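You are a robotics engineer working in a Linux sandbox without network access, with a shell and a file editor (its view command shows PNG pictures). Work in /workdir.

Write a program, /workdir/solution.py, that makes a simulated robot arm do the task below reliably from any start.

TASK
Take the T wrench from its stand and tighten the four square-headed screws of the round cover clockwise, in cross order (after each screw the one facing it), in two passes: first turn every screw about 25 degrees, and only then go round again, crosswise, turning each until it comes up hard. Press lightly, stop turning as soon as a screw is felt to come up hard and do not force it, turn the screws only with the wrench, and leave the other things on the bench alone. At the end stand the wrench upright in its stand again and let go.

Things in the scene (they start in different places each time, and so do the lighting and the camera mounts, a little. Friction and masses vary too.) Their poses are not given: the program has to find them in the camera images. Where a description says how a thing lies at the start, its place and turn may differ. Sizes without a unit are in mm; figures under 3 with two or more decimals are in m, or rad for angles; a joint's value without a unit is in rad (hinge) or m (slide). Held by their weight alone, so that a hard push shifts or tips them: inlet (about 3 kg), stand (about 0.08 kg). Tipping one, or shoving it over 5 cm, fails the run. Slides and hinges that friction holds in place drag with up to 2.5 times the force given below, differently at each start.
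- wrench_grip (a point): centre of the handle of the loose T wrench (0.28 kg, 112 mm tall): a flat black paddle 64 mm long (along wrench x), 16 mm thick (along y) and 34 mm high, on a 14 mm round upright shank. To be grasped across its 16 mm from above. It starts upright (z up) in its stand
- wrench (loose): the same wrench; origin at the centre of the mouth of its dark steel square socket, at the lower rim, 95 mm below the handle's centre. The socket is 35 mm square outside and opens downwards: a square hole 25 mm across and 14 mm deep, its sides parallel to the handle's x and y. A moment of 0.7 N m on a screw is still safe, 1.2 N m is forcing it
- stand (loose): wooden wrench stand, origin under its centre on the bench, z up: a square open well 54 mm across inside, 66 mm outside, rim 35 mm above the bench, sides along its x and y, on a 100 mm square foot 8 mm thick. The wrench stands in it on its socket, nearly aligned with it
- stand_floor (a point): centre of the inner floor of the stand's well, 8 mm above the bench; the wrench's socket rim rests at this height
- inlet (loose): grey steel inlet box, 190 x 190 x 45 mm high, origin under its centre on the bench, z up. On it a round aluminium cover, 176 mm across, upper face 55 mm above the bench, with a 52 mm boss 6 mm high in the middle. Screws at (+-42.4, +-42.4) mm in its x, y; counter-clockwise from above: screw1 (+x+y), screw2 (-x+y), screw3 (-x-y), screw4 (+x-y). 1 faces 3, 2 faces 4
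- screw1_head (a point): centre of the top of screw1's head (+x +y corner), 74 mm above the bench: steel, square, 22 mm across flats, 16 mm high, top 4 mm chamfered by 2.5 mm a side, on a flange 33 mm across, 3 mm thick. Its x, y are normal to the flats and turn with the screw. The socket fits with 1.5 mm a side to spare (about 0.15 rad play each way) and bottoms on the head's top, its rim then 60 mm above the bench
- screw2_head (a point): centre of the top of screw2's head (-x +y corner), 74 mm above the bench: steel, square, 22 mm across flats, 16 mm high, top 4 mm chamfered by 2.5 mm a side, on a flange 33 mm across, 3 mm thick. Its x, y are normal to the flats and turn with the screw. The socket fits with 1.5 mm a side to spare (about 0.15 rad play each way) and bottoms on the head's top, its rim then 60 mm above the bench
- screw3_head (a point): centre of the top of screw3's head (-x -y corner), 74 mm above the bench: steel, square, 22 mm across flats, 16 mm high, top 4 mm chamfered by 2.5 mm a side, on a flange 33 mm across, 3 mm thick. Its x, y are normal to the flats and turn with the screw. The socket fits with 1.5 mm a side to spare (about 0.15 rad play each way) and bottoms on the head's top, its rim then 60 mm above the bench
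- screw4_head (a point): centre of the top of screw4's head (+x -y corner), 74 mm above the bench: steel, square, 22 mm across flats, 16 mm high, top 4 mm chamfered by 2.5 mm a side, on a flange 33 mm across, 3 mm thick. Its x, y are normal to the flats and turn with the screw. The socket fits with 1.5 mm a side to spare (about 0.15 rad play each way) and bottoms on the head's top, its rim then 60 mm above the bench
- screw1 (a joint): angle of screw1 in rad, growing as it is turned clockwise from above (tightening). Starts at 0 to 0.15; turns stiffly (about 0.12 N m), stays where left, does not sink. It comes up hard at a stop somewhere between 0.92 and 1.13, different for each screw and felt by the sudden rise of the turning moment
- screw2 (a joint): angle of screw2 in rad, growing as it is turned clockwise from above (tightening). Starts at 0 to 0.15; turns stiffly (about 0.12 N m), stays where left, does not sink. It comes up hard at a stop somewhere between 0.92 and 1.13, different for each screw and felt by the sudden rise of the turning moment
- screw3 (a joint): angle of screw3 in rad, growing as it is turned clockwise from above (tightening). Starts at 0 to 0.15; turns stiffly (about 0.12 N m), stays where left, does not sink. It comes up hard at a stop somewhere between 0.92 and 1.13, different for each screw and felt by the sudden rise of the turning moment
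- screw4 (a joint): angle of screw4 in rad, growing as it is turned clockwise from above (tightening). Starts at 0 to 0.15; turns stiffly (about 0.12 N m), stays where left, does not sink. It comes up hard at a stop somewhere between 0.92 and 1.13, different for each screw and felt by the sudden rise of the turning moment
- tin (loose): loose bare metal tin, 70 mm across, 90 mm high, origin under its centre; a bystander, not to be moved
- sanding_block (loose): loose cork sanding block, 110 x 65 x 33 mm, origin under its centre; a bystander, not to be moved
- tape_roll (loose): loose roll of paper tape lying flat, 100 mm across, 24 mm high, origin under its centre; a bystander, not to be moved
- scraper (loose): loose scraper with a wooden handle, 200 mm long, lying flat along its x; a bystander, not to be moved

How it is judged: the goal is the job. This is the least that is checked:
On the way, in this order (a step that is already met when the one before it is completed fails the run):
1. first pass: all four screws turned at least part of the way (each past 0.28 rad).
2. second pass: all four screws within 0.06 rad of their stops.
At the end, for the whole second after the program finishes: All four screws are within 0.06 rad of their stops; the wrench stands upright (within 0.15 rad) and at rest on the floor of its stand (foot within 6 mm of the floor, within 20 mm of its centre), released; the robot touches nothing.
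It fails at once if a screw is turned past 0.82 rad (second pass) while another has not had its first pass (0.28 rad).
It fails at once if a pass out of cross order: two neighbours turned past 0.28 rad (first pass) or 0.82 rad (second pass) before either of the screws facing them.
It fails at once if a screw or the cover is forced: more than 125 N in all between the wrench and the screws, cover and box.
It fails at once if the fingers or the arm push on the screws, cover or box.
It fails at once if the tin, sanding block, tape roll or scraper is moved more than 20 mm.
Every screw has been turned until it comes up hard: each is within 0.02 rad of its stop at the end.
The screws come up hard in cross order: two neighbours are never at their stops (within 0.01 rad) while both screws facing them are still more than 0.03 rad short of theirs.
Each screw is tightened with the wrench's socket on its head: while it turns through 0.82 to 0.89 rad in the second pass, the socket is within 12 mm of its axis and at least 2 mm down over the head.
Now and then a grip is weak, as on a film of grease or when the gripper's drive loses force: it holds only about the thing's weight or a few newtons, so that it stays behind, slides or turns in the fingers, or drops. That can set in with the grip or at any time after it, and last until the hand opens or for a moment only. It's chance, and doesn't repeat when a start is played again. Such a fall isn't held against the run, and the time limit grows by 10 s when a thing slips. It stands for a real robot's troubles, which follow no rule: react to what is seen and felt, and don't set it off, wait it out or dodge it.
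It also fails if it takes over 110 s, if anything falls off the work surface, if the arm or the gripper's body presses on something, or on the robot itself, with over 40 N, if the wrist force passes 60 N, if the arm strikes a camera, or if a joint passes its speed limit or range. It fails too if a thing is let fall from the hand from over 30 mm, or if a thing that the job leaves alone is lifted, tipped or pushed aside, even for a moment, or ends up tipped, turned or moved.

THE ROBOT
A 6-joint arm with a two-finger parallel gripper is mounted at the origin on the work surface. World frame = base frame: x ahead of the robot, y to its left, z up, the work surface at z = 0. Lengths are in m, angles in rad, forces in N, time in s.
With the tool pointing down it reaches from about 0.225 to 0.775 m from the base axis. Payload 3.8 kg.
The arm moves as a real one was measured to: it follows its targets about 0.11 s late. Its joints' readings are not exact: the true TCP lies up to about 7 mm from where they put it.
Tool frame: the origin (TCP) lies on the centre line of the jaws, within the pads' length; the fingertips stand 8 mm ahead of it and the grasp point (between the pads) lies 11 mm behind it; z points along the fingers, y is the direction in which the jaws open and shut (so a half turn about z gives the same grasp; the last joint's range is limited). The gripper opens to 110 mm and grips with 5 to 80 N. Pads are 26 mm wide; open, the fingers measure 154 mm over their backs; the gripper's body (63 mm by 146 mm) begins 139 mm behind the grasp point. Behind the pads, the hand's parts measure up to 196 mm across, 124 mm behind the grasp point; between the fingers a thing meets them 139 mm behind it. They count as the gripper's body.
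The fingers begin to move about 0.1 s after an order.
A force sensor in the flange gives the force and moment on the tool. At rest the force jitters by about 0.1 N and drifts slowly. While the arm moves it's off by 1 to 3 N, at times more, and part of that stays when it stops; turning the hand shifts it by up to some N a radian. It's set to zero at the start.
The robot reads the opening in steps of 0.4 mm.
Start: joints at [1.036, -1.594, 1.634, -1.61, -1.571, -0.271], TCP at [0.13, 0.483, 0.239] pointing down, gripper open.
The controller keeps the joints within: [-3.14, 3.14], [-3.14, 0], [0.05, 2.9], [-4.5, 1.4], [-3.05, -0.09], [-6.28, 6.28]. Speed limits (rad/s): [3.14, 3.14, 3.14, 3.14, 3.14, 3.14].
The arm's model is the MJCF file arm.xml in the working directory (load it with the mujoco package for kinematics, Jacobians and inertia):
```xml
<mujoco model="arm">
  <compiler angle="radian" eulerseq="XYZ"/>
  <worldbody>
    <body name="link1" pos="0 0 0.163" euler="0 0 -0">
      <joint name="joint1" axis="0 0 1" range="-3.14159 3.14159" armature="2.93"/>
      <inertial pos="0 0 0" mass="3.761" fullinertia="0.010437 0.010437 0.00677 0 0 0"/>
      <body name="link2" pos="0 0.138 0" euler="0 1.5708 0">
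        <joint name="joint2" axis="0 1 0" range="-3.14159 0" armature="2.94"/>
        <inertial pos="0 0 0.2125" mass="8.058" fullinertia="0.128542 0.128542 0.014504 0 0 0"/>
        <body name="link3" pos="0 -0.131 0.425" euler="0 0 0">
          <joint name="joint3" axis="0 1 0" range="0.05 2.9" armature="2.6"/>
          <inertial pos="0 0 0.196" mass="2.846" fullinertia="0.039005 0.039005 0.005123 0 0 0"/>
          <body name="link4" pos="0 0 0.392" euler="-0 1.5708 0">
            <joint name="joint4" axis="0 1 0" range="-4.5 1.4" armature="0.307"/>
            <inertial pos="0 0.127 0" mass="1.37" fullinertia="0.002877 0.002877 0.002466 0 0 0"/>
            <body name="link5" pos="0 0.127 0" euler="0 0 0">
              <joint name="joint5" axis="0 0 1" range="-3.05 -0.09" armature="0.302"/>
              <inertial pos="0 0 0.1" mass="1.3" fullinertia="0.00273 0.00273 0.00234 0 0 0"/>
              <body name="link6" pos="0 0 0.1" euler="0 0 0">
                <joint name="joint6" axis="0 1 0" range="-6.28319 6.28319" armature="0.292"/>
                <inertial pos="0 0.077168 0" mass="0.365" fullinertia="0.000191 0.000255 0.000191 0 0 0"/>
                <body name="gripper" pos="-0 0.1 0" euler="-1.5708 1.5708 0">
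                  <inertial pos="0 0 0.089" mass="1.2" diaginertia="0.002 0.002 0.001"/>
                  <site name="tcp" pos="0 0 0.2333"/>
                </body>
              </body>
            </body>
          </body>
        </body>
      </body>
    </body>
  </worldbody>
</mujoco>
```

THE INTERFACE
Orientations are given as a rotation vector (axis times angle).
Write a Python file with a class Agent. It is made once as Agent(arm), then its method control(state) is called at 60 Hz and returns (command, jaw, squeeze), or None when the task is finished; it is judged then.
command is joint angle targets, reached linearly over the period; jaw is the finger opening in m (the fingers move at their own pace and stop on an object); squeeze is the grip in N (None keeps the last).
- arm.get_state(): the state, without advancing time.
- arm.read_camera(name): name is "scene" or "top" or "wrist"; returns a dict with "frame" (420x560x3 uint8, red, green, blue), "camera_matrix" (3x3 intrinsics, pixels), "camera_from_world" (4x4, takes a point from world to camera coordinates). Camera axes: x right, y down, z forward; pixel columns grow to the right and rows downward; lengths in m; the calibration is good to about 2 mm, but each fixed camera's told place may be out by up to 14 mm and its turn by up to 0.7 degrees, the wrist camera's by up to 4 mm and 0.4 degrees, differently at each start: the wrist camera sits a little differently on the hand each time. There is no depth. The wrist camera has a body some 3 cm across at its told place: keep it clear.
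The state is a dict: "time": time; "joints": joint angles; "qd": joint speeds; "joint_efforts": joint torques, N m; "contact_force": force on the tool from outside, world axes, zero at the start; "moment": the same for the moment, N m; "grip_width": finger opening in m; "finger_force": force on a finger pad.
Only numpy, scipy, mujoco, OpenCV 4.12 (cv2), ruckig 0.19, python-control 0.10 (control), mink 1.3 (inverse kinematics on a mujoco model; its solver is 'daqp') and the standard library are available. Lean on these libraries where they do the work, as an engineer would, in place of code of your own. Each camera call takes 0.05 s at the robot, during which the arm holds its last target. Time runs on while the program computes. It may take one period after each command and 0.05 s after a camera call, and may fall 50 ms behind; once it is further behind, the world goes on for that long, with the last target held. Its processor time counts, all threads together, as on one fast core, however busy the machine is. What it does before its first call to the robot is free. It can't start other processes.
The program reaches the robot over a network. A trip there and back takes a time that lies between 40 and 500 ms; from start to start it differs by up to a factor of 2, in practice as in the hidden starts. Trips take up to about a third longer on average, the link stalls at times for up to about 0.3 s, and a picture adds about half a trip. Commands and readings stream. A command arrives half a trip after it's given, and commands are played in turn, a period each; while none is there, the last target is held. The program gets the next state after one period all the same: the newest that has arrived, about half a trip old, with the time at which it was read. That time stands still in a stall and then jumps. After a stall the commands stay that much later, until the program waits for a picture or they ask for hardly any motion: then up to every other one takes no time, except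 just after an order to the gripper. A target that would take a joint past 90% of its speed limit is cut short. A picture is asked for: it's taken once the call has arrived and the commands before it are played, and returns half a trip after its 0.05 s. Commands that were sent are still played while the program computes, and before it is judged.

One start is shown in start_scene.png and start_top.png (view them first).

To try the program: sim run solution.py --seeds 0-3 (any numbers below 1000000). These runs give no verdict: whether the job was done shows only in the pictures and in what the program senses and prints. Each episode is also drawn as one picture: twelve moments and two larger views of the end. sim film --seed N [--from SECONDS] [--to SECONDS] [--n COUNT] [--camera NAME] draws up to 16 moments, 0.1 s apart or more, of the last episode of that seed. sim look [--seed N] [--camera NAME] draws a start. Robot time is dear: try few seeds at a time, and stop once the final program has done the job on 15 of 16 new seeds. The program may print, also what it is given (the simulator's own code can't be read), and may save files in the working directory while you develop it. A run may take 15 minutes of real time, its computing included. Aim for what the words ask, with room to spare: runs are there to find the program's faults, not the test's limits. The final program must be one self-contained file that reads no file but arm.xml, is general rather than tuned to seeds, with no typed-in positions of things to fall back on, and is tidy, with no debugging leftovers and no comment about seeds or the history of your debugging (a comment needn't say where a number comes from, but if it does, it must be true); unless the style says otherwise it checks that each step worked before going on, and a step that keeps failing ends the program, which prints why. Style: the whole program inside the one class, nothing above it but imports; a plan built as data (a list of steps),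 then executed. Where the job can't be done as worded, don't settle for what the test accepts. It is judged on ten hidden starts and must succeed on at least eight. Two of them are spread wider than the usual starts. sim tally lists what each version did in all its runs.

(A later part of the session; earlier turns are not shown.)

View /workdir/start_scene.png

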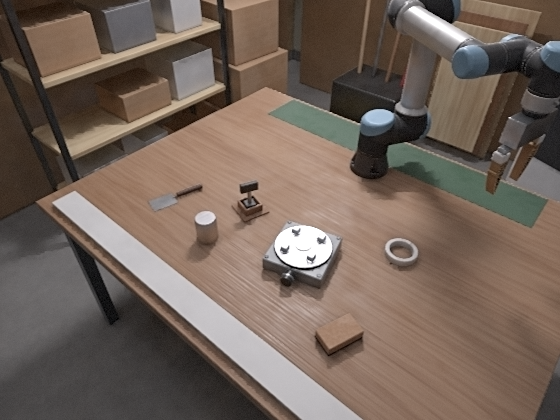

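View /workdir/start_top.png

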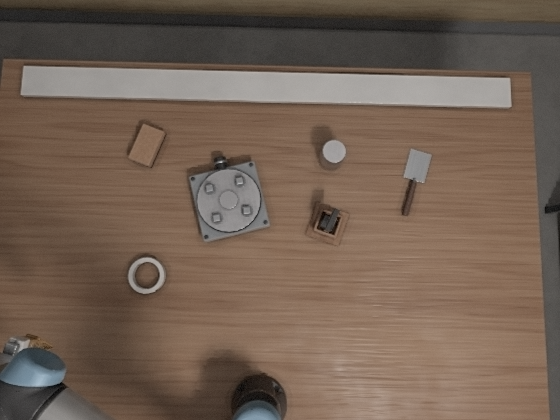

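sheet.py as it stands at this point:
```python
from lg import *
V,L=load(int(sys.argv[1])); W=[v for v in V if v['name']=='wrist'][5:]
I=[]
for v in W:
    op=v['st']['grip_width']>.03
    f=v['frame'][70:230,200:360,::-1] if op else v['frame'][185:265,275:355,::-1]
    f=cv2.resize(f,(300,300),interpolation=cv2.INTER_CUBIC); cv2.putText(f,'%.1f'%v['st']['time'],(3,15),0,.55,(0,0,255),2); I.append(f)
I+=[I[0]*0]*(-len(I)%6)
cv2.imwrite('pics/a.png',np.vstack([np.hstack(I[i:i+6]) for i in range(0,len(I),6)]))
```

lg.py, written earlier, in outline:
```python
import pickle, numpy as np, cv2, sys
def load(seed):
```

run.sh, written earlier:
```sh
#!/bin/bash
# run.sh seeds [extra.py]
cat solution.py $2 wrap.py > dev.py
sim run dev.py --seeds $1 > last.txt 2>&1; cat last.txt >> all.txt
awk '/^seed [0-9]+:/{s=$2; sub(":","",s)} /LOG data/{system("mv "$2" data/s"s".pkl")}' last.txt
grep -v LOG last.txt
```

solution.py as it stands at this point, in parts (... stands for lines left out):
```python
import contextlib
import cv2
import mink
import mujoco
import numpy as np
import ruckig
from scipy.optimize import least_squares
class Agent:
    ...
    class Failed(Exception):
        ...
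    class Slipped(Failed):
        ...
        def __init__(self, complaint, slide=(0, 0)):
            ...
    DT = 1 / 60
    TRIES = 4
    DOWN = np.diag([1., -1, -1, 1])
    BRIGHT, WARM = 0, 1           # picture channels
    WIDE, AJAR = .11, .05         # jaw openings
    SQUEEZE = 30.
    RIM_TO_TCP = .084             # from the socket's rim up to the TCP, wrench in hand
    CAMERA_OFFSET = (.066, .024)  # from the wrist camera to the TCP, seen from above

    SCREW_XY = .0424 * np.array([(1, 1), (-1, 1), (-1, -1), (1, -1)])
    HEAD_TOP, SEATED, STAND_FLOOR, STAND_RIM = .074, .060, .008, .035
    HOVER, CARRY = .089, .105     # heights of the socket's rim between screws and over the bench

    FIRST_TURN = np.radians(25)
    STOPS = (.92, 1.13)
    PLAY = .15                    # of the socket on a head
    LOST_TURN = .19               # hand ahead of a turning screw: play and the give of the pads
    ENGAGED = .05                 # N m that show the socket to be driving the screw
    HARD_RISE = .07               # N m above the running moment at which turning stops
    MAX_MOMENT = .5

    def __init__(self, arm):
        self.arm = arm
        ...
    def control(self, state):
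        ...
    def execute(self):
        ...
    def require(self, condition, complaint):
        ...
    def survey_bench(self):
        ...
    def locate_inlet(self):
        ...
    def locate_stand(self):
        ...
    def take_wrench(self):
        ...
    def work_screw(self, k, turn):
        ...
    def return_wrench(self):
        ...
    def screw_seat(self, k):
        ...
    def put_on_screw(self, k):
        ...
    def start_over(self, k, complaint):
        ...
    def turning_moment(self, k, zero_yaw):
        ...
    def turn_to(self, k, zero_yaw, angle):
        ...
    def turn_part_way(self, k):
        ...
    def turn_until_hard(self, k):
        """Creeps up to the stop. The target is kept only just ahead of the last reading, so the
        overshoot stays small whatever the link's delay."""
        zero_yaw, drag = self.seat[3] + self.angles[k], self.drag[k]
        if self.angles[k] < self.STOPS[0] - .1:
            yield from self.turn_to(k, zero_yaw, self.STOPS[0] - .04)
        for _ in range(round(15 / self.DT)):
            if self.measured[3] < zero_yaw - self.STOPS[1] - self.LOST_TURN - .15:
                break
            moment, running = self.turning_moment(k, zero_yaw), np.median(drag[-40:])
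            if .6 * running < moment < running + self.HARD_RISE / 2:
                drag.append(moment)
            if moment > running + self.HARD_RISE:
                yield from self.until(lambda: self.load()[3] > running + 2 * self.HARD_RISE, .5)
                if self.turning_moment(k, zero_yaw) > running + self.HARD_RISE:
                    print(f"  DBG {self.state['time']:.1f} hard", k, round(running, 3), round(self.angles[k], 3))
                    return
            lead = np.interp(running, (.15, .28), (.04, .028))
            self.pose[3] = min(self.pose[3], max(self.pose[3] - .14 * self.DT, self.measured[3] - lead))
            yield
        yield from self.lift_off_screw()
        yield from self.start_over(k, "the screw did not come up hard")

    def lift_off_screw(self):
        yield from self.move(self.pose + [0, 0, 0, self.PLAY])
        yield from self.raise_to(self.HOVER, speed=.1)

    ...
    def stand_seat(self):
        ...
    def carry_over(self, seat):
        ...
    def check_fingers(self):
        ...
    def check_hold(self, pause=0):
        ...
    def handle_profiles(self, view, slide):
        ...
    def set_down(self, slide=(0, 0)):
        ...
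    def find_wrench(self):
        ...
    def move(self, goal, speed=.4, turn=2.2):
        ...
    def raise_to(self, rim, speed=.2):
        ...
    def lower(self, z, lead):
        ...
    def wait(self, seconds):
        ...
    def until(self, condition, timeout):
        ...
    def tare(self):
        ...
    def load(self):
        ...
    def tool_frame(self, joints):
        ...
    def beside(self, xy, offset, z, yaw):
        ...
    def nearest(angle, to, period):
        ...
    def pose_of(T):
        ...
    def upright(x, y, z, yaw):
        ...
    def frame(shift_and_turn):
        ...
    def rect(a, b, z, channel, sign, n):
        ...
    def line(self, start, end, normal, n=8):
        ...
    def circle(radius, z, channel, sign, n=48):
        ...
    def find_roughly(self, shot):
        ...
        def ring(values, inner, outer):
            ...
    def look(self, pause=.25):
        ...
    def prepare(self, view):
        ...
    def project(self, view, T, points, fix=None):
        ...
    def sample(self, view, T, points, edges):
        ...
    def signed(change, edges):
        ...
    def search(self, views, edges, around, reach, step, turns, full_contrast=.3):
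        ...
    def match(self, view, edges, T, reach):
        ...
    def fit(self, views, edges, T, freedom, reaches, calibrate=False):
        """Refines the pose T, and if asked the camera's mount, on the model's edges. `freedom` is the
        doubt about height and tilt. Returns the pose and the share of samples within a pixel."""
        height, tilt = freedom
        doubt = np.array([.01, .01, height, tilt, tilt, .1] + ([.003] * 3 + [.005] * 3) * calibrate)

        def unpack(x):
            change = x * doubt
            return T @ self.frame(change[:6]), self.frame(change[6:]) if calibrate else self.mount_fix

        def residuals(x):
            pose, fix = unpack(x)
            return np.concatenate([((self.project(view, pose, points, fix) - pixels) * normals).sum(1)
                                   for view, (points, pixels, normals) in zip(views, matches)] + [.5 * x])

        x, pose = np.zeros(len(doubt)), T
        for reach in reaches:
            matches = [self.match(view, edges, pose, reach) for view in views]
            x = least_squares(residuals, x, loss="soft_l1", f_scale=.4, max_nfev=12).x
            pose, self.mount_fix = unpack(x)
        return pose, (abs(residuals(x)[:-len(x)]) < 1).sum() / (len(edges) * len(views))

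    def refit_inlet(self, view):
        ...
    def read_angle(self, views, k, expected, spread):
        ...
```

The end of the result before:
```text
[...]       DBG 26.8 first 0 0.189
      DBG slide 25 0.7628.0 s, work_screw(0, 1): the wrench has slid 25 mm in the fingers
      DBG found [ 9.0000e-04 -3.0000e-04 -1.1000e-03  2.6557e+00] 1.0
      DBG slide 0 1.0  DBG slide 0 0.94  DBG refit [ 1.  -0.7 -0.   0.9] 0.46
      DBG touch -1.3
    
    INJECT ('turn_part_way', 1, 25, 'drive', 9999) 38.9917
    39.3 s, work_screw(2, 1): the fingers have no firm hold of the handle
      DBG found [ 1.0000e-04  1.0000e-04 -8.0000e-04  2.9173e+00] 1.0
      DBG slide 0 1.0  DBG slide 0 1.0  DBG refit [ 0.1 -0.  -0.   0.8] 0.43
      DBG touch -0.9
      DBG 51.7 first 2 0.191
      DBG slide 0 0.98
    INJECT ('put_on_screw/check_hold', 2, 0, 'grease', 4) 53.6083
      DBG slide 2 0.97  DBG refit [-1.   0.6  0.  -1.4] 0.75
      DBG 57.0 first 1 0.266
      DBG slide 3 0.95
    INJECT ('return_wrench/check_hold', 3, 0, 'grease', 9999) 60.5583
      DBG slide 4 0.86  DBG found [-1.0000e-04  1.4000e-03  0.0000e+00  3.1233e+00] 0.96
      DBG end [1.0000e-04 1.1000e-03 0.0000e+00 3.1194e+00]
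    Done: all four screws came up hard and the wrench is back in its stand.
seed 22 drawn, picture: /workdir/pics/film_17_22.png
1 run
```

```bash
cd /workdir; python - <<'E'
exec(open('/workdir/ed.py').read())
rep("LOST_TURN = .19 ","LOST_TURN = .22 ")
rep("self.STOPS[0] - .04)","self.STOPS[0] - .06)")
rep("self.STOPS[0] - .1:","self.STOPS[0] - .12:")
rep("(.15, .28), (.04, .028)","(.15, .32), (.04, .025)")
rep("    PLAY = .15                    # of the socket on a head\n","    BACK_OFF = .18                # turn back that frees the socket on a head\n")
rep("self.PLAY])","self.BACK_OFF])")
save()
E
echo "EVENTS=[('turn_until_hard/until',4,5,'drive',9999),('turn_until_hard',5,130,'drive',8)]; SHORT=6" > e2.py; cat inject.py >> e2.py; ./run.sh 23 e2.py
echo "EVENTS=[('put_on_screw/carry_over',1,8,'grease',9999),('put_on_screw/carry_over',2,25,'grease',9999)]; SHORT=3" > e3.py; cat inject.py >> e3.py; ./run.sh 24 e3.py
echo "EVENTS=[('put_on_screw/carry_over',0,30,'grease',9999)]; SHORT=1" > e4.py; cat inject.py >> e4.py; ./run.sh 25 e4.py
```

```text
seed 23: ran (92.97 s, 0.83 s of it while the program computed)
  peaks (forces smoothed over 0.04 s; joint_speed as a share of its limit): {'wrist_N': 20.67, 'joint_speed': 0.76}
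  printed:
      DBG rough 0.98422676 0.65019464
      DBG inlet [ 0.6047  0.0636 -0.003 ] 0.83 [0.05 0.05 0.15 0.08]
    10.6 s, locate_stand(): the wrench's handle was not found
      DBG stand [ 0.4539 -0.3114  0.005  -3.4224] [ 0.4555 -0.3128  0.005   2.8183] 0.59 0.58
      DBG slide 0 0.74  DBG slide 0 0.8  DBG refit [-0.1  0.1  0.  -1.5] 0.73
      DBG touch -1.0
      DBG 26.3 first 0 0.272
      DBG slide -1 0.99  DBG slide 0 0.99  DBG refit [ 0.8 -0.4 -0.  -0.5] 0.43
      DBG 32.1 first 2 0.261
      DBG slide 0 0.98  DBG slide 0 1.0  DBG refit [-0.9  0.4  0.  -0.8] 0.67
      DBG 38.0 first 1 0.213
      DBG slide -1 0.97  DBG slide 1 0.97  DBG refit [ 0.8 -0.3 -0.   1.6] 0.46
      DBG 44.1 first 3 0.263
      DBG slide 0 0.97  DBG slide -1 1.0  DBG refit [-0.8  0.2  0.  -0.1] 0.77
    
    INJECT ('turn_until_hard/until', 4, 5, 'drive', 9999) 52.75
      DBG 52.9 hard 0 0.365 1.079
      DBG slide 23 0.9254.2 s, work_screw(0, 2): the wrench has slid 23 mm in the fingers
      DBG found [ 9.0000e-04 -0.0000e+00 -1.6000e-03  2.4901e+00] 0.98
      DBG slide 0 1.0  DBG slide 1 0.94  DBG refit [ 0.9 -0.4 -0.   0.7] 0.4
      DBG touch -0.4
    
    INJECT ('turn_until_hard', 5, 130, 'drive', 8) 67.8
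    68.1 s, work_screw(2, 2): the fingers have no firm hold of the handle
      DBG found [ 6.0000e-04 -0.0000e+00 -4.0000e-04  2.6021e+00] 1.0
      DBG slide 0 0.99  DBG slide 0 1.0  DBG refit [-0.2  0.3  0.   0.2] 0.47
      DBG touch -0.4
      DBG 83.0 hard 2 0.231 1.121
      DBG slide 0 0.99  DBG slide 0 0.9  DBG found [7.0000e-04 0.0000e+00 1.6000e-03 6.2936e+00] 0.85
      DBG end [9.0000e-04 1.0000e-04 1.6000e-03 6.2964e+00]
    Done: all four screws came up hard and the wrench is back in its stand.
seed 23 drawn, picture: /workdir/pics/film_18_23.png
1 run
seed 24: ran (51.55 s, 0.69 s of it while the program computed)
  peaks (forces smoothed over 0.04 s; joint_speed as a share of its limit): {'wrist_N': 22.9, 'joint_speed': 0.76}
  printed:
      DBG rough 0.99074525 0.5676162
      DBG inlet [ 0.4648 -0.0259 -0.0058] 0.85 [0.12 0.02 0.08 0.09]
      DBG stand [ 5.6130e-01 -3.3010e-01  2.2000e-03 -3.5446e+00] [ 5.6350e-01 -3.3090e-01  2.2000e-03  2.7458e+00] 0.52 0.7
      DBG slide -1 1.07  DBG slide -1 0.87  DBG refit [ 0.4 -0.2  0.   0.2] 0.46
      DBG touch 0.6
      DBG 21.0 first 0 0.229
      DBG slide 0 0.96
    INJECT ('put_on_screw/carry_over', 1, 8, 'grease', 9999) 22.6
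      DBG slide 27 0.7323.8 s, work_screw(2, 1): the wrench has slid 27 mm in the fingers
      DBG found [ 0.0123  0.0227 -0.0003 -0.0029] 1.0
      DBG slide 2 0.96  DBG slide 3 0.92  DBG refit [-0.3  0.4 -0.  -3.4] 0.67
      DBG slide 1 1.0  DBG refit [ 0.1  0.3 -0.   0.2] 0.64
    34.1 s, work_screw(2, 1): the socket did not go over the head
      DBG slide 1 1.0  DBG refit [-0.  -0.2  0.   0.4] 0.67
      DBG slide 0 1.0  DBG refit [-0.1  0.2 -0.   0.2] 0.62
    38.4 s, work_screw(2, 1): the socket did not go over the head
      DBG slide 0 1.0  DBG refit [ 0.1 -0.1  0.  -0.8] 0.7
      DBG slide 0 1.0  DBG refit [-0.   0.1 -0.   0.7] 0.62
    42.7 s, work_screw(2, 1): the socket did not go over the head
    Giving up: work_screw failed 4 times.
      DBG slide 2 0.92  DBG found [ 8.6000e-03 -2.2000e-03 -8.0000e-04  6.3275e+00] 0.81
      DBG end [ 8.5000e-03 -2.6000e-03 -8.0000e-04  6.3245e+00]
seed 24 drawn, picture: /workdir/pics/film_19_24.png
1 run
seed 25: ran (37.96 s, 0.83 s of it while the program computed)
  peaks (forces smoothed over 0.04 s; joint_speed as a share of its limit): {'wrist_N': 4.36, 'joint_speed': 0.76}
  printed:
      DBG rough 0.96791875 0.58294904
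      DBG inlet [ 0.6119 -0.1195 -0.0049] 0.86 [0.   0.06 0.06 0.12]
      DBG stand [ 0.3784 -0.2793  0.0031 -2.8465] [ 0.3771 -0.2825  0.0031  0.4584] 0.55 0.82
      DBG slide -1 0.93
    INJECT ('put_on_screw/carry_over', 0, 30, 'grease', 9999) 14.8333
      DBG slide 5 0.2215.9 s, work_screw(0, 1): the handle is not to be seen in the fingers
      DBG found [ 2.1600e-02 -7.0000e-04 -2.2000e-03  3.1331e+00] 0.58
      DBG found [0.0065 0.0165 0.     1.7024] 0.21
    23.9 s, work_screw(0, 1): the wrench is not standing anywhere along its way; it may have fallen over
      DBG found [ 2.1600e-02 -7.0000e-04 -2.6000e-03  3.1262e+00] 0.6
    29.2 s, work_screw(0, 1): the fingers have no firm hold of the handle
      DBG found [-0.0065 -0.0194 -0.0028  1.5646] 0.65
    35.3 s, work_screw(0, 1): the fingers have no firm hold of the handle
    Giving up: work_screw failed 4 times.
seed 25 drawn, picture: /workdir/pics/film_20_25.png
1 run
```

```bash
cd /workdir; python sheet.py 24; mv pics/a.png pics/c.png; python lg.py 23 48 56 pics/b.png; sim film --seed 24 --from 22.4 --to 31 --n 12 --camera scene; sim film --seed 25 --from 14.6 --to 20 --n 12 --camera scene; python sheet.py 25
```

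View /workdir/pics/c.png

View /workdir/pics/b.png

View /workdir/pics/film_20_25.png

View /workdir/pics/a.png

```text
picture: /workdir/pics/part_0_24.png
picture: /workdir/pics/part_1_25.png
```

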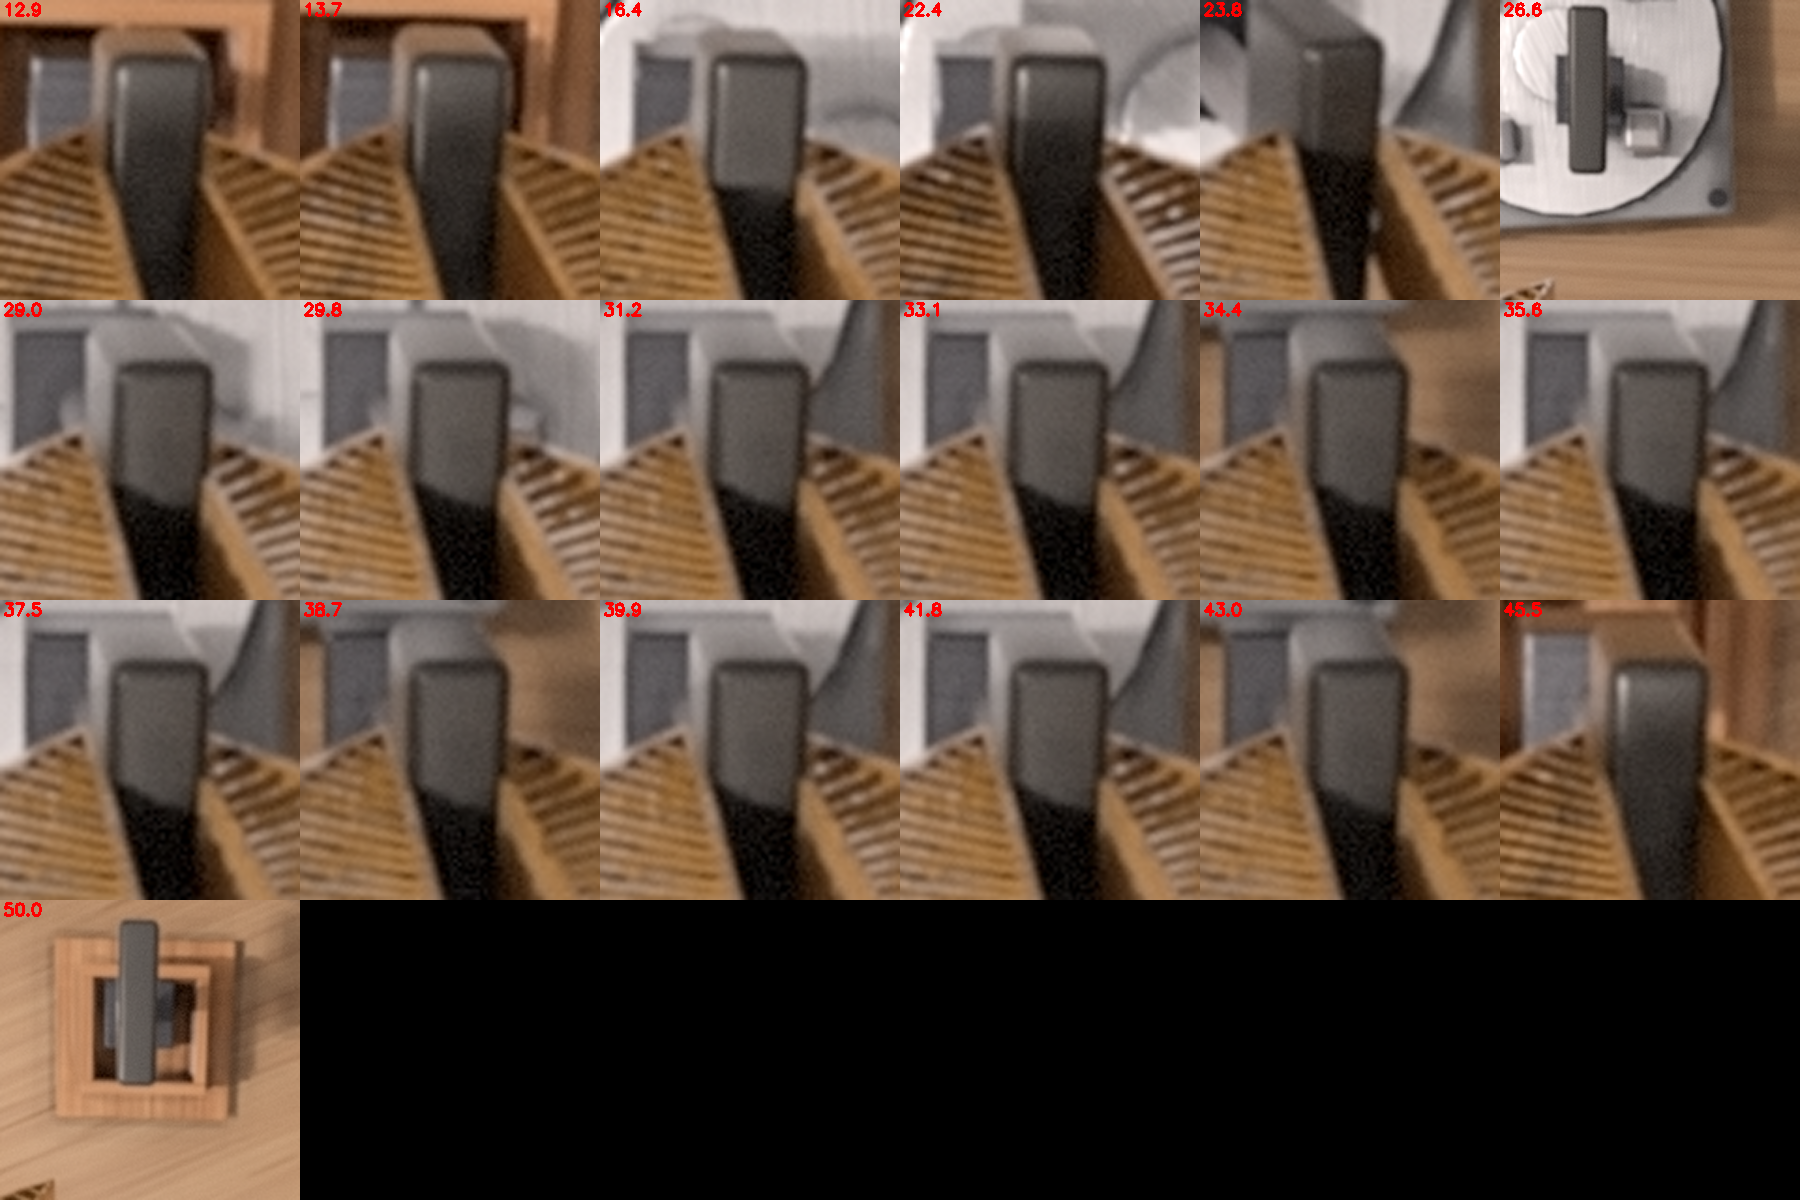

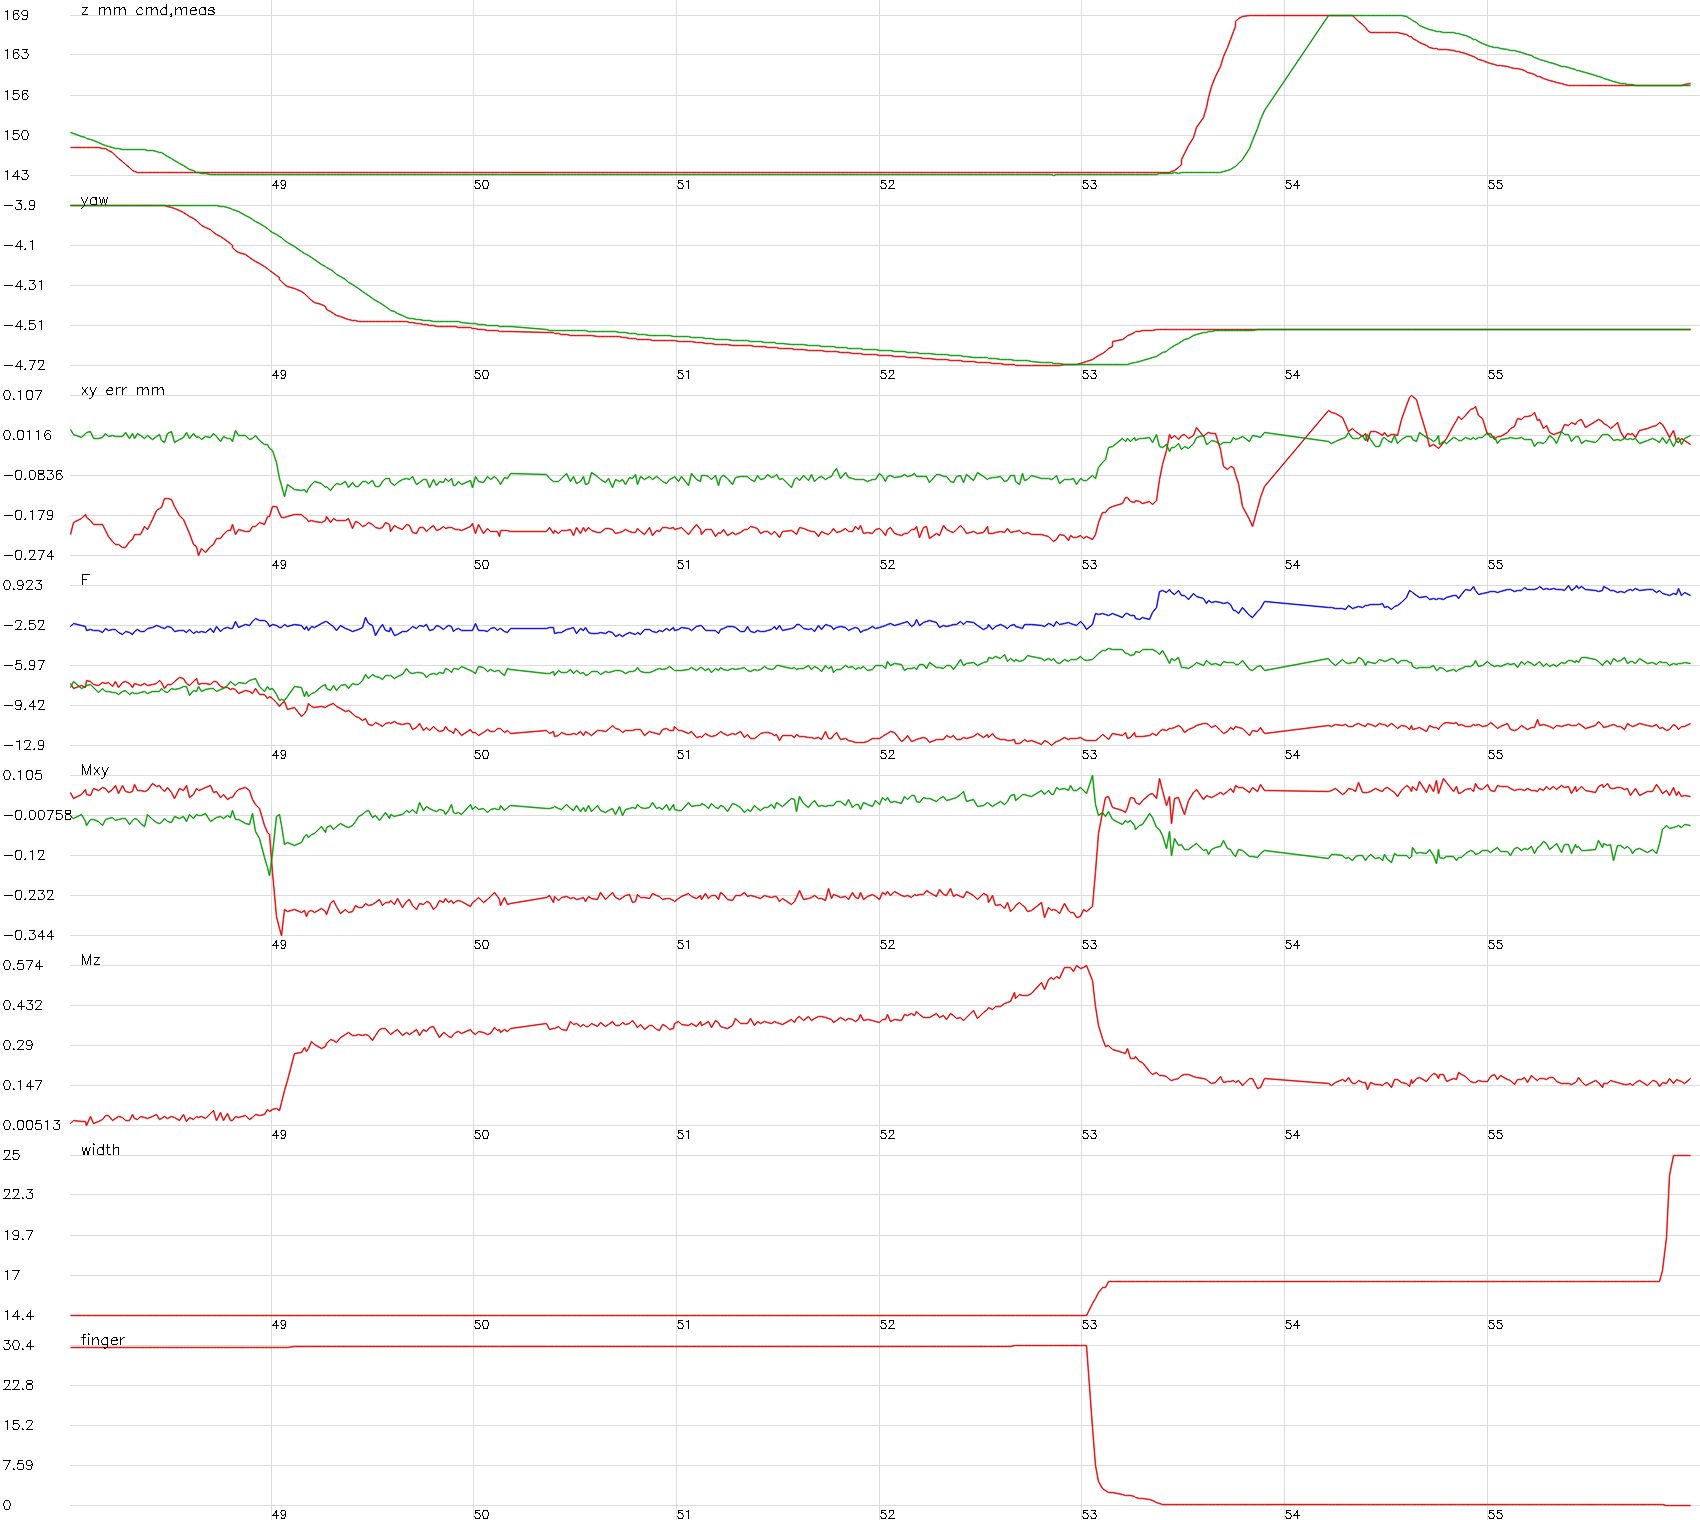

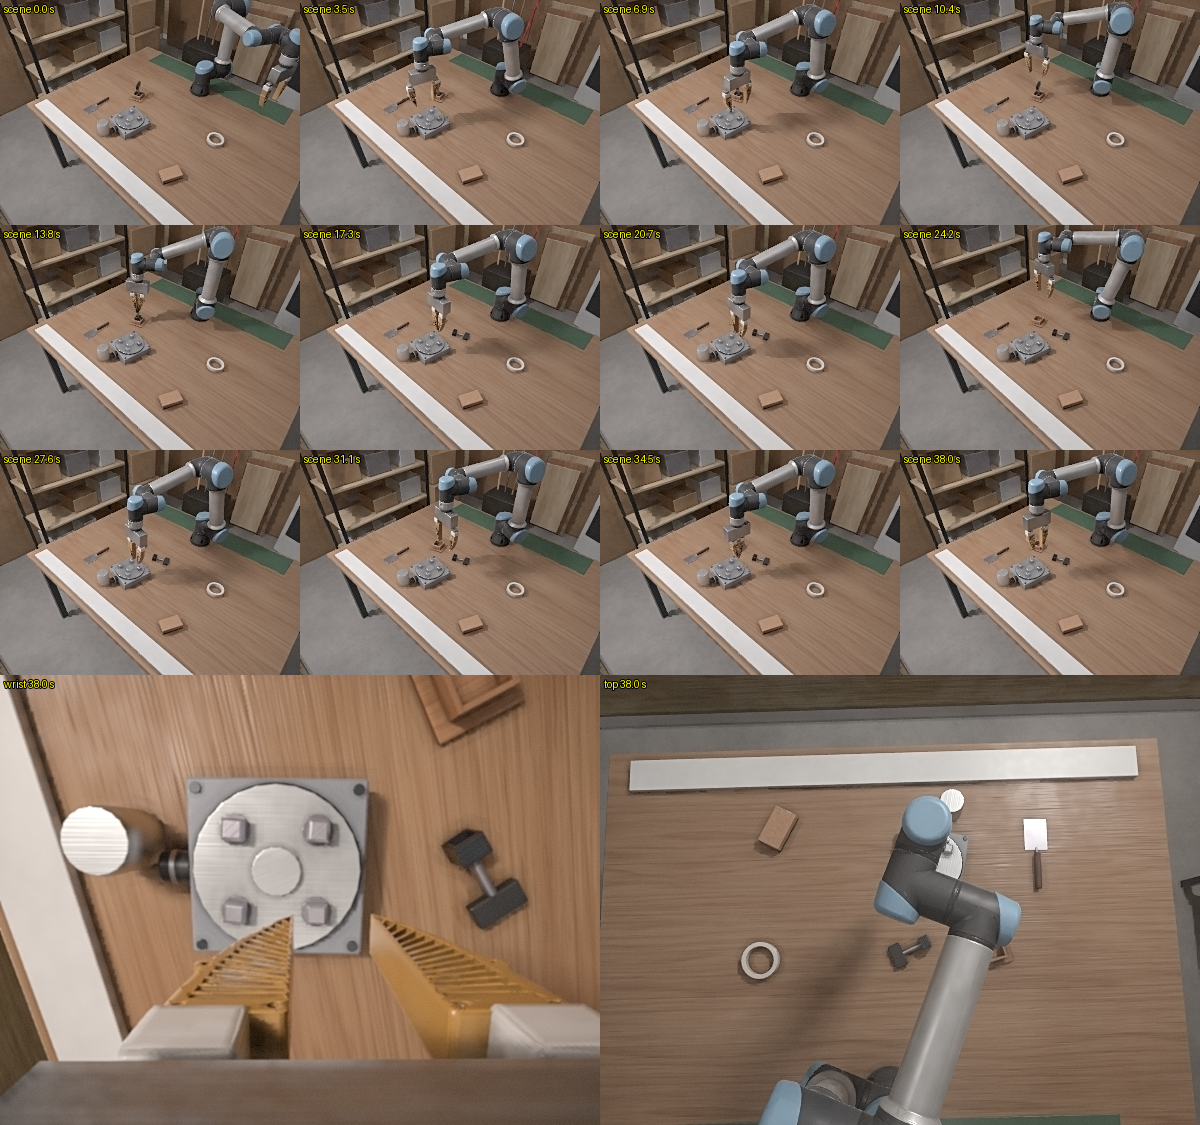

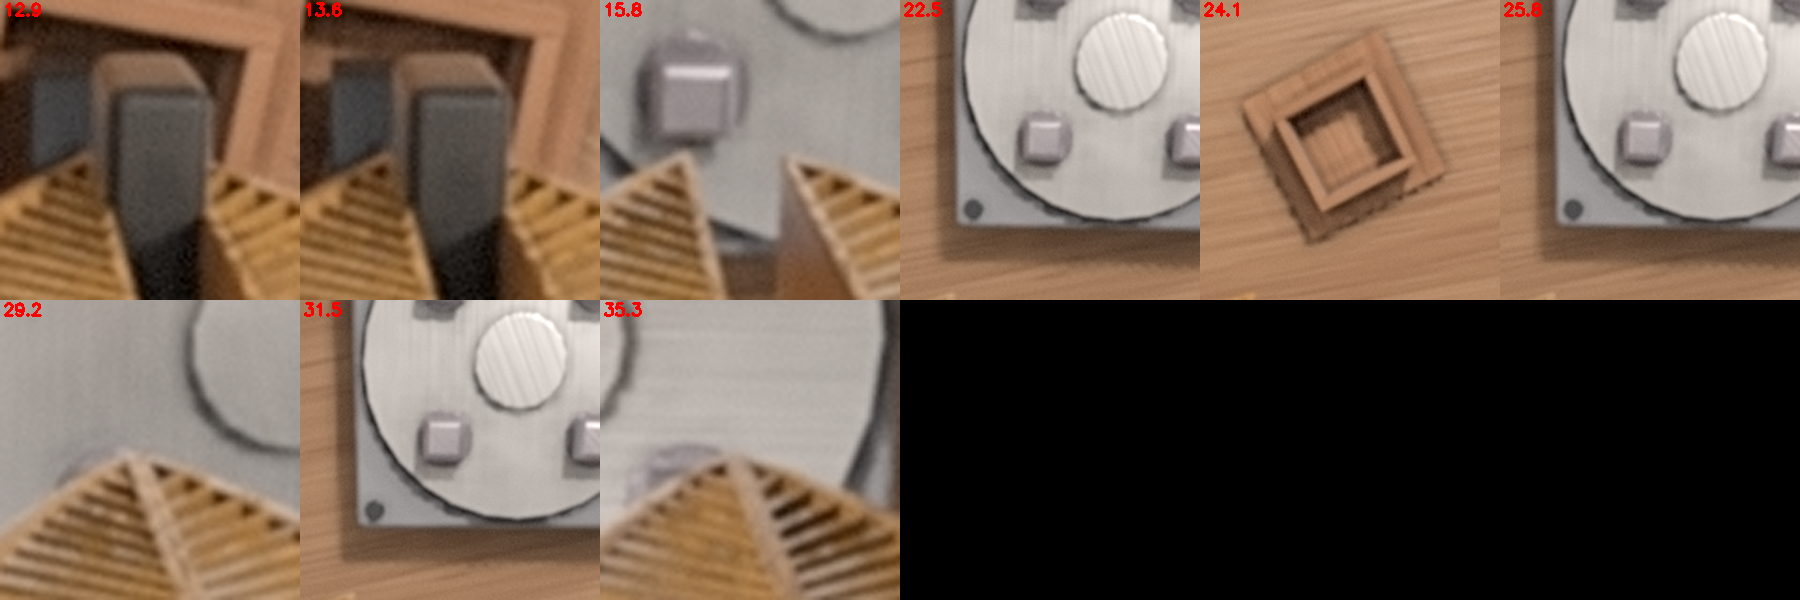

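```bash
cd /workdir; cat > t8.py <<'E'
from lg import *
import solution
I=[]
for seed in (13,15,17,18,19,20,21,23):
    V,L=load(seed); im=np.full((300,900,3),255,np.uint8)
    free=np.array([not any(k in n for k in('turn_','lift_off','lower','set_down')) for n in L['name']])
    for y,m,t,f in zip(L['meas'][:,3],L['ft'][:,5],L['t'],free):
        if f: cv2.circle(im,(int((y+6.5)*170),int(150-m*250)),1,(int(255-t*3) if t<85 else 0,0,int(min(255,t*3))),-1)
    cv2.line(im,(0,150),(900,150),(0,0,0)); cv2.line(im,(0,125),(900,125),(200,200,200)); cv2.putText(im,str(seed),(5,20),0,.6,(0,0,0)); I.append(im)
cv2.imwrite('pics/a.png',np.vstack([np.hstack(I[i:i+2]) for i in range(0,8,2)]))
class A:
    def get_state(s): return dict(joints=[1.036,-1.594,1.634,-1.61,-1.571,-.271],time=0)
for seed in range(13,26):
    s=solution.Agent(A()); V,L=load(seed); V=[v for v in V if v['name']=='wrist']; o=[];P=[]
    for i,v in enumerate(V[:5]):
        s.pose=v['pose']; s.state=v['st']; s.mount_fix=V[4]['fix']; w=s.prepare(v)
        if i<3: continue
        seat=np.r_[s.beside(v['pose'][:2],(-.066,-.024),.004,v['pose'][3])]
        st,sc=s.search([w],s.handle_on_wood,seat,.022,.002,np.arange(0,np.pi,.06)); T,q=s.fit([w],s.handle_edges,s.upright(*st),(.003,0),(.003,.0016)); P.append(s.pose_of(T)); o+=[round(sc,2),round(q,2)]
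    d=P[1]-P[0]; print(seed,*o,(s.upright(0,0,0,-v['pose'][3])[:3,:3]@d[:3]*1e3).round(1),round(s.nearest(d[3],0,np.pi),2),(s.mount_fix[:3,3]*1e3).round(1),(cv2.Rodrigues(s.mount_fix[:3,:3])[0].ravel()*1e3).round(0))
E
python t8.py
```

View /workdir/pics/a.png

```text
13 0.58 0.81 0.6 0.9 [ 0.6 -2.  -0. ] -0.06 [ 3.  -1.2  0.9] [ 2. -1. 17.]
14 0.58 0.9 0.53 0.83 [-0.  -1.1  0.2] 0.0 [3.5 0.3 1.5] [ 1. -9. 14.]
15 0.52 1.0 0.62 0.96 [-0.3 -0.9  1.1] -0.0 [-0.8 -2.7  0.7] [ -7. -10.  15.]
16 0.68 0.98 0.67 0.96 [ 0.1 -1.2 -1.5] 0.0 [2.  0.7 1.4] [-1. -7. 14.]
17 0.56 0.79 0.63 0.71 [-0.2  0.8  0.5] 0.05 [ 0.1 -3.   0.5] [ 2. -1. 23.]
18 0.68 1.0 0.71 1.0 [-0.4 -1.2 -0.9] 0.0 [3.  2.  1.4] [ 3. -8. 20.]
19 0.67 0.96 0.72 0.98 [ 0.7 -1.4  0.4] 0.0 [ 0.4 -1.2  1.1] [ 0. -8. 23.]
20 0.57 0.96 0.55 0.96 [-0.3 -1.5 -0.7] 0.0 [ 2.7 -1.1  0.9] [-1. -9. 16.]
21 0.68 0.98 0.73 0.96 [ 0.3 -1.4  0.6] -0.0 [ 2.  -2.8  0.8] [-1. -3. 15.]
22 0.66 0.94 0.62 0.9 [ 0.1 -0.7 -0.8] 0.0 [ 1.6 -0.1  1.4] [ 2. -3. 12.]
23 0.56 0.69 0.56 0.92 [ 0.2 -4.2 -1.4] -0.11 [3.1 0.  1. ] [-2. -6. 15.]
24 0.61 0.96 0.65 0.92 [ 0.7 -0.9 -0.2] 0.0 [-1.1 -4.8  0.8] [ 1. -7. 15.]
25 0.58 0.88 0.59 0.81 [-0.6 -0.   2.1] -0.0 [-1.8  1.4  1.7] [ 5. -5. 18.]
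```

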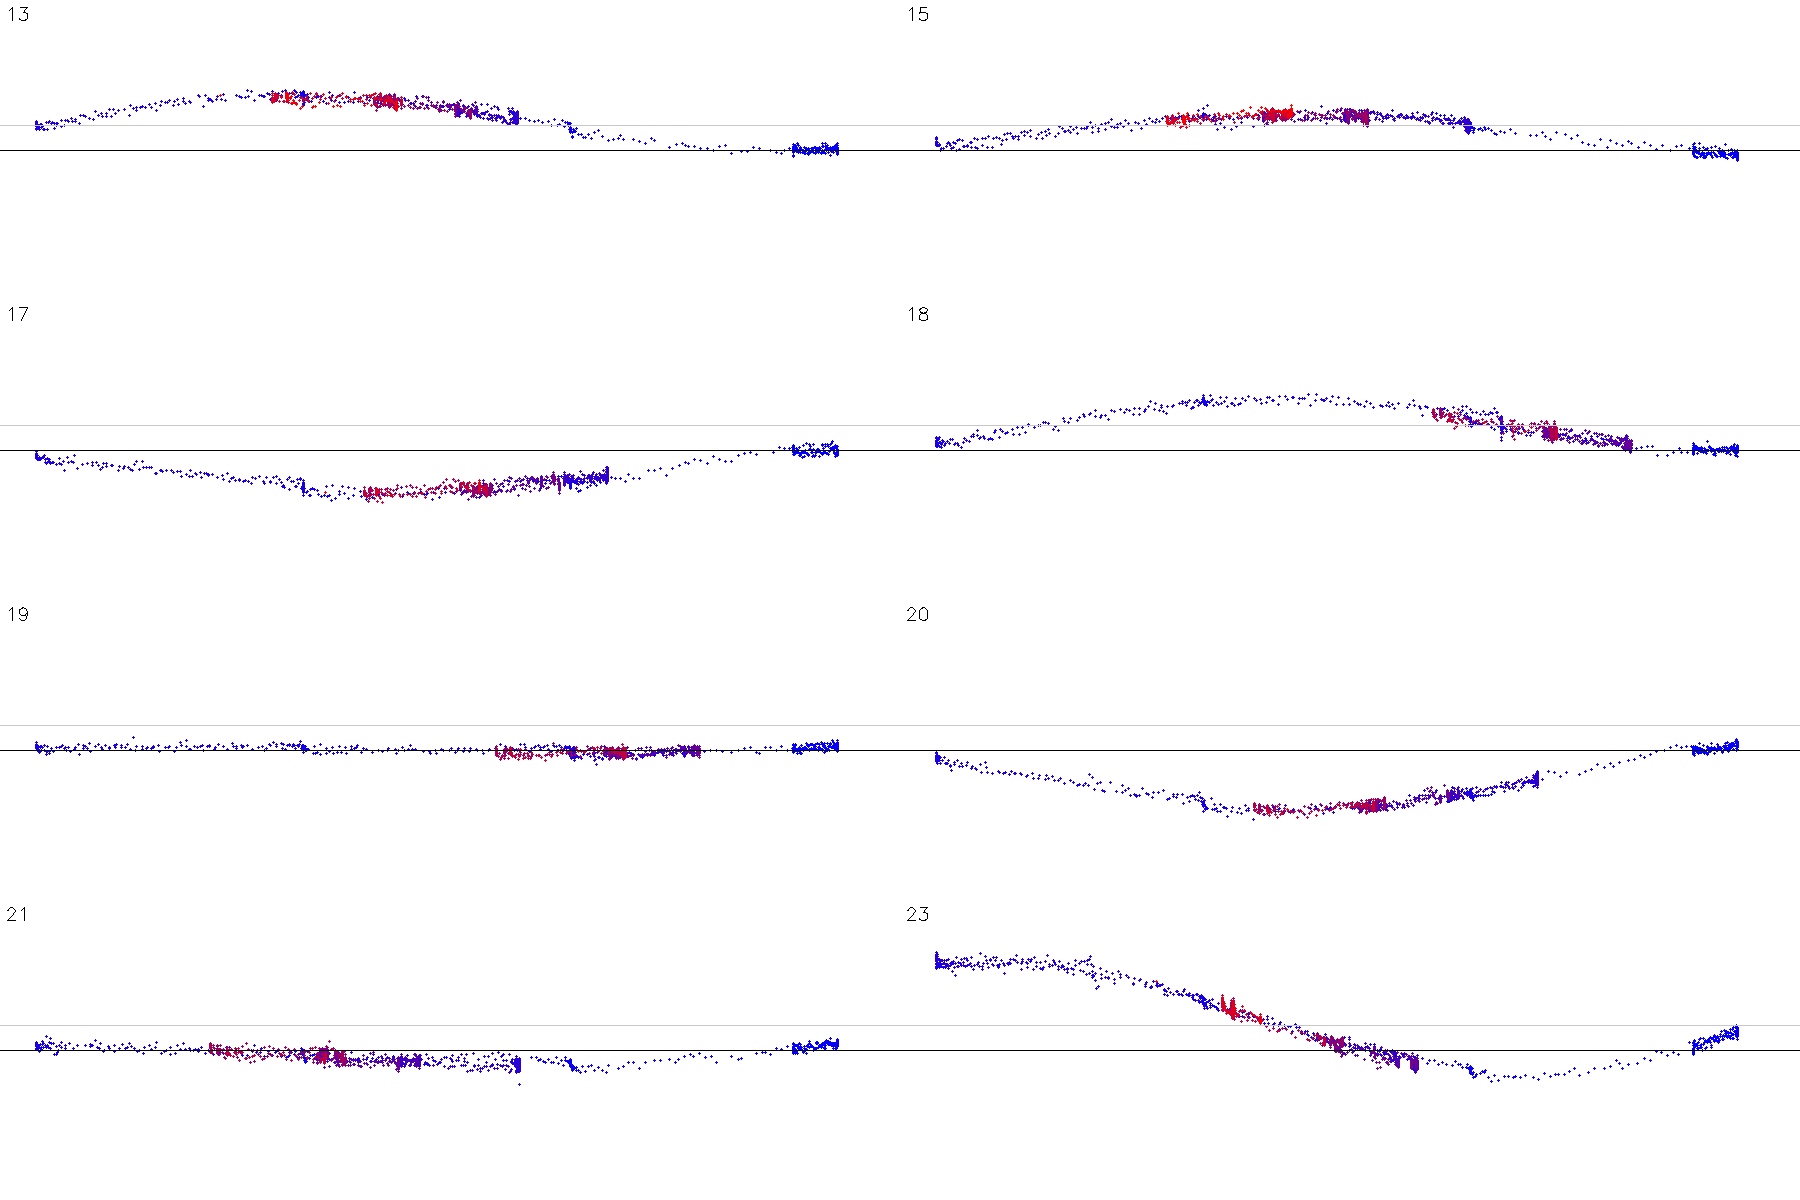

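```bash
cd /workdir; cat > t9.py <<'E'
from lg import *
src=open('solution.py').read()
class A:
    def get_state(s): return dict(joints=[1.036,-1.594,1.634,-1.61,-1.571,-.271],time=0)
for pri in ('[.003] * 3 + [.005] * 3','[.003] * 3 + [.005,.005,.02]','[.003] * 3 + [.002,.002,.02]','[.005] * 3 + [.015,.015,.02]'):
  ns={}; exec(src.replace('[.003] * 3 + [.005] * 3',pri),ns); R=[];H=[];F=[]
  for seed in (15,16,17,18,19,20,21):
    s=ns['Agent'](A()); V,L=load(seed); V=[v for v in V if v['name']=='wrist']; W=[]
    for v in V:
        s.pose=v['pose']; s.state=v['st']; s.holding=v['st']['grip_width']<.03; W.append(s.prepare(v))
    c=s.beside(V[1]['pose'][:2],(0,-.015),0,V[1]['pose'][3])
    p,_=s.search(W[:3],s.inlet_edges[::2],[*c[:2],0,0],.036,.004,np.arange(0,np.pi/2,.06))
    I,q=s.fit(W[:3],s.inlet_edges,s.upright(*p),(.005,.005),(.008,.004,.002),True); P=[]
    F.append(np.r_[s.mount_fix[:3,3],cv2.Rodrigues(s.mount_fix[:3,:3])[0].ravel()]*1e3)
    for v,w in list(zip(V,W))[3:5]:
        seat=np.r_[s.beside(v['pose'][:2],(-.066,-.024),I[2,3]+.008,v['pose'][3])]
        st,sc=s.search([w],s.handle_on_wood,seat,.022,.002,np.arange(0,np.pi,.06)); T,q=s.fit([w],s.handle_edges,s.upright(*st),(0,0),(.003,.0016)); P.append(s.pose_of(T))
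    H.append((s.upright(0,0,0,-v['pose'][3])[:3,:3]@(P[1]-P[0])[:3]*1e3)[:2])
    for v,w in list(zip(V,W))[7:14:2]:
        if v['st']['grip_width']<.03:
            T,q=s.fit([w],s.inlet_edges,I,(0,0),(.008,.004,.002)); d=s.pose_of(T)-s.pose_of(I)
            R.append(np.r_[(s.upright(0,0,0,-v['pose'][3])[:3,:3]@d[:3])[:2],d[3]]*1e3)
  print(pri,'\n fix',np.mean(F,0).round(1),np.std(F,0).round(1),'\n handle',np.mean(H,0).round(2),np.std(H,0).round(2),'refit',np.mean(R,0).round(2),np.std(R,0).round(2))
E
python t9.py
```

```text
[.003] * 3 + [.005] * 3 
 fix [ 1.3 -1.2  1.  -0.7 -6.5 18.1] [1.3 1.8 0.3 2.8 3.  3.7] 
 handle [-0.09 -1.  ] [0.4  0.55] refit [-0.23  0.03  0.53] [0.39 0.27 3.53]
[.003] * 3 + [.005,.005,.02] 
 fix [ 1.1 -1.3  1.  -1.  -6.  20. ] [1.4 1.8 0.3 2.4 2.8 3.1] 
 handle [-0.01 -0.94] [0.41 0.56] refit [-0.25  0.08  0.23] [0.42 0.28 2.97]
[.003] * 3 + [.002,.002,.02] 
 fix [-0.1 -1.2  1.  -0.7 -2.9 23.2] [1.3 1.7 0.3 2.  1.7 3.1] 
 handle [ 0.   -0.49] [0.41 0.43] refit [-0.28  0.07  0.34] [0.46 0.37 3.38]
[.005] * 3 + [.015,.015,.02] 
 fix [ 1.3 -1.6  2.4 -1.1 -6.6 19.1] [1.6 1.7 0.5 3.1 2.9 4.1] 
 handle [-0.02 -0.99] [0.39 0.79] refit [-0.25  0.07  0.28] [0.41 0.29 3.36]
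```

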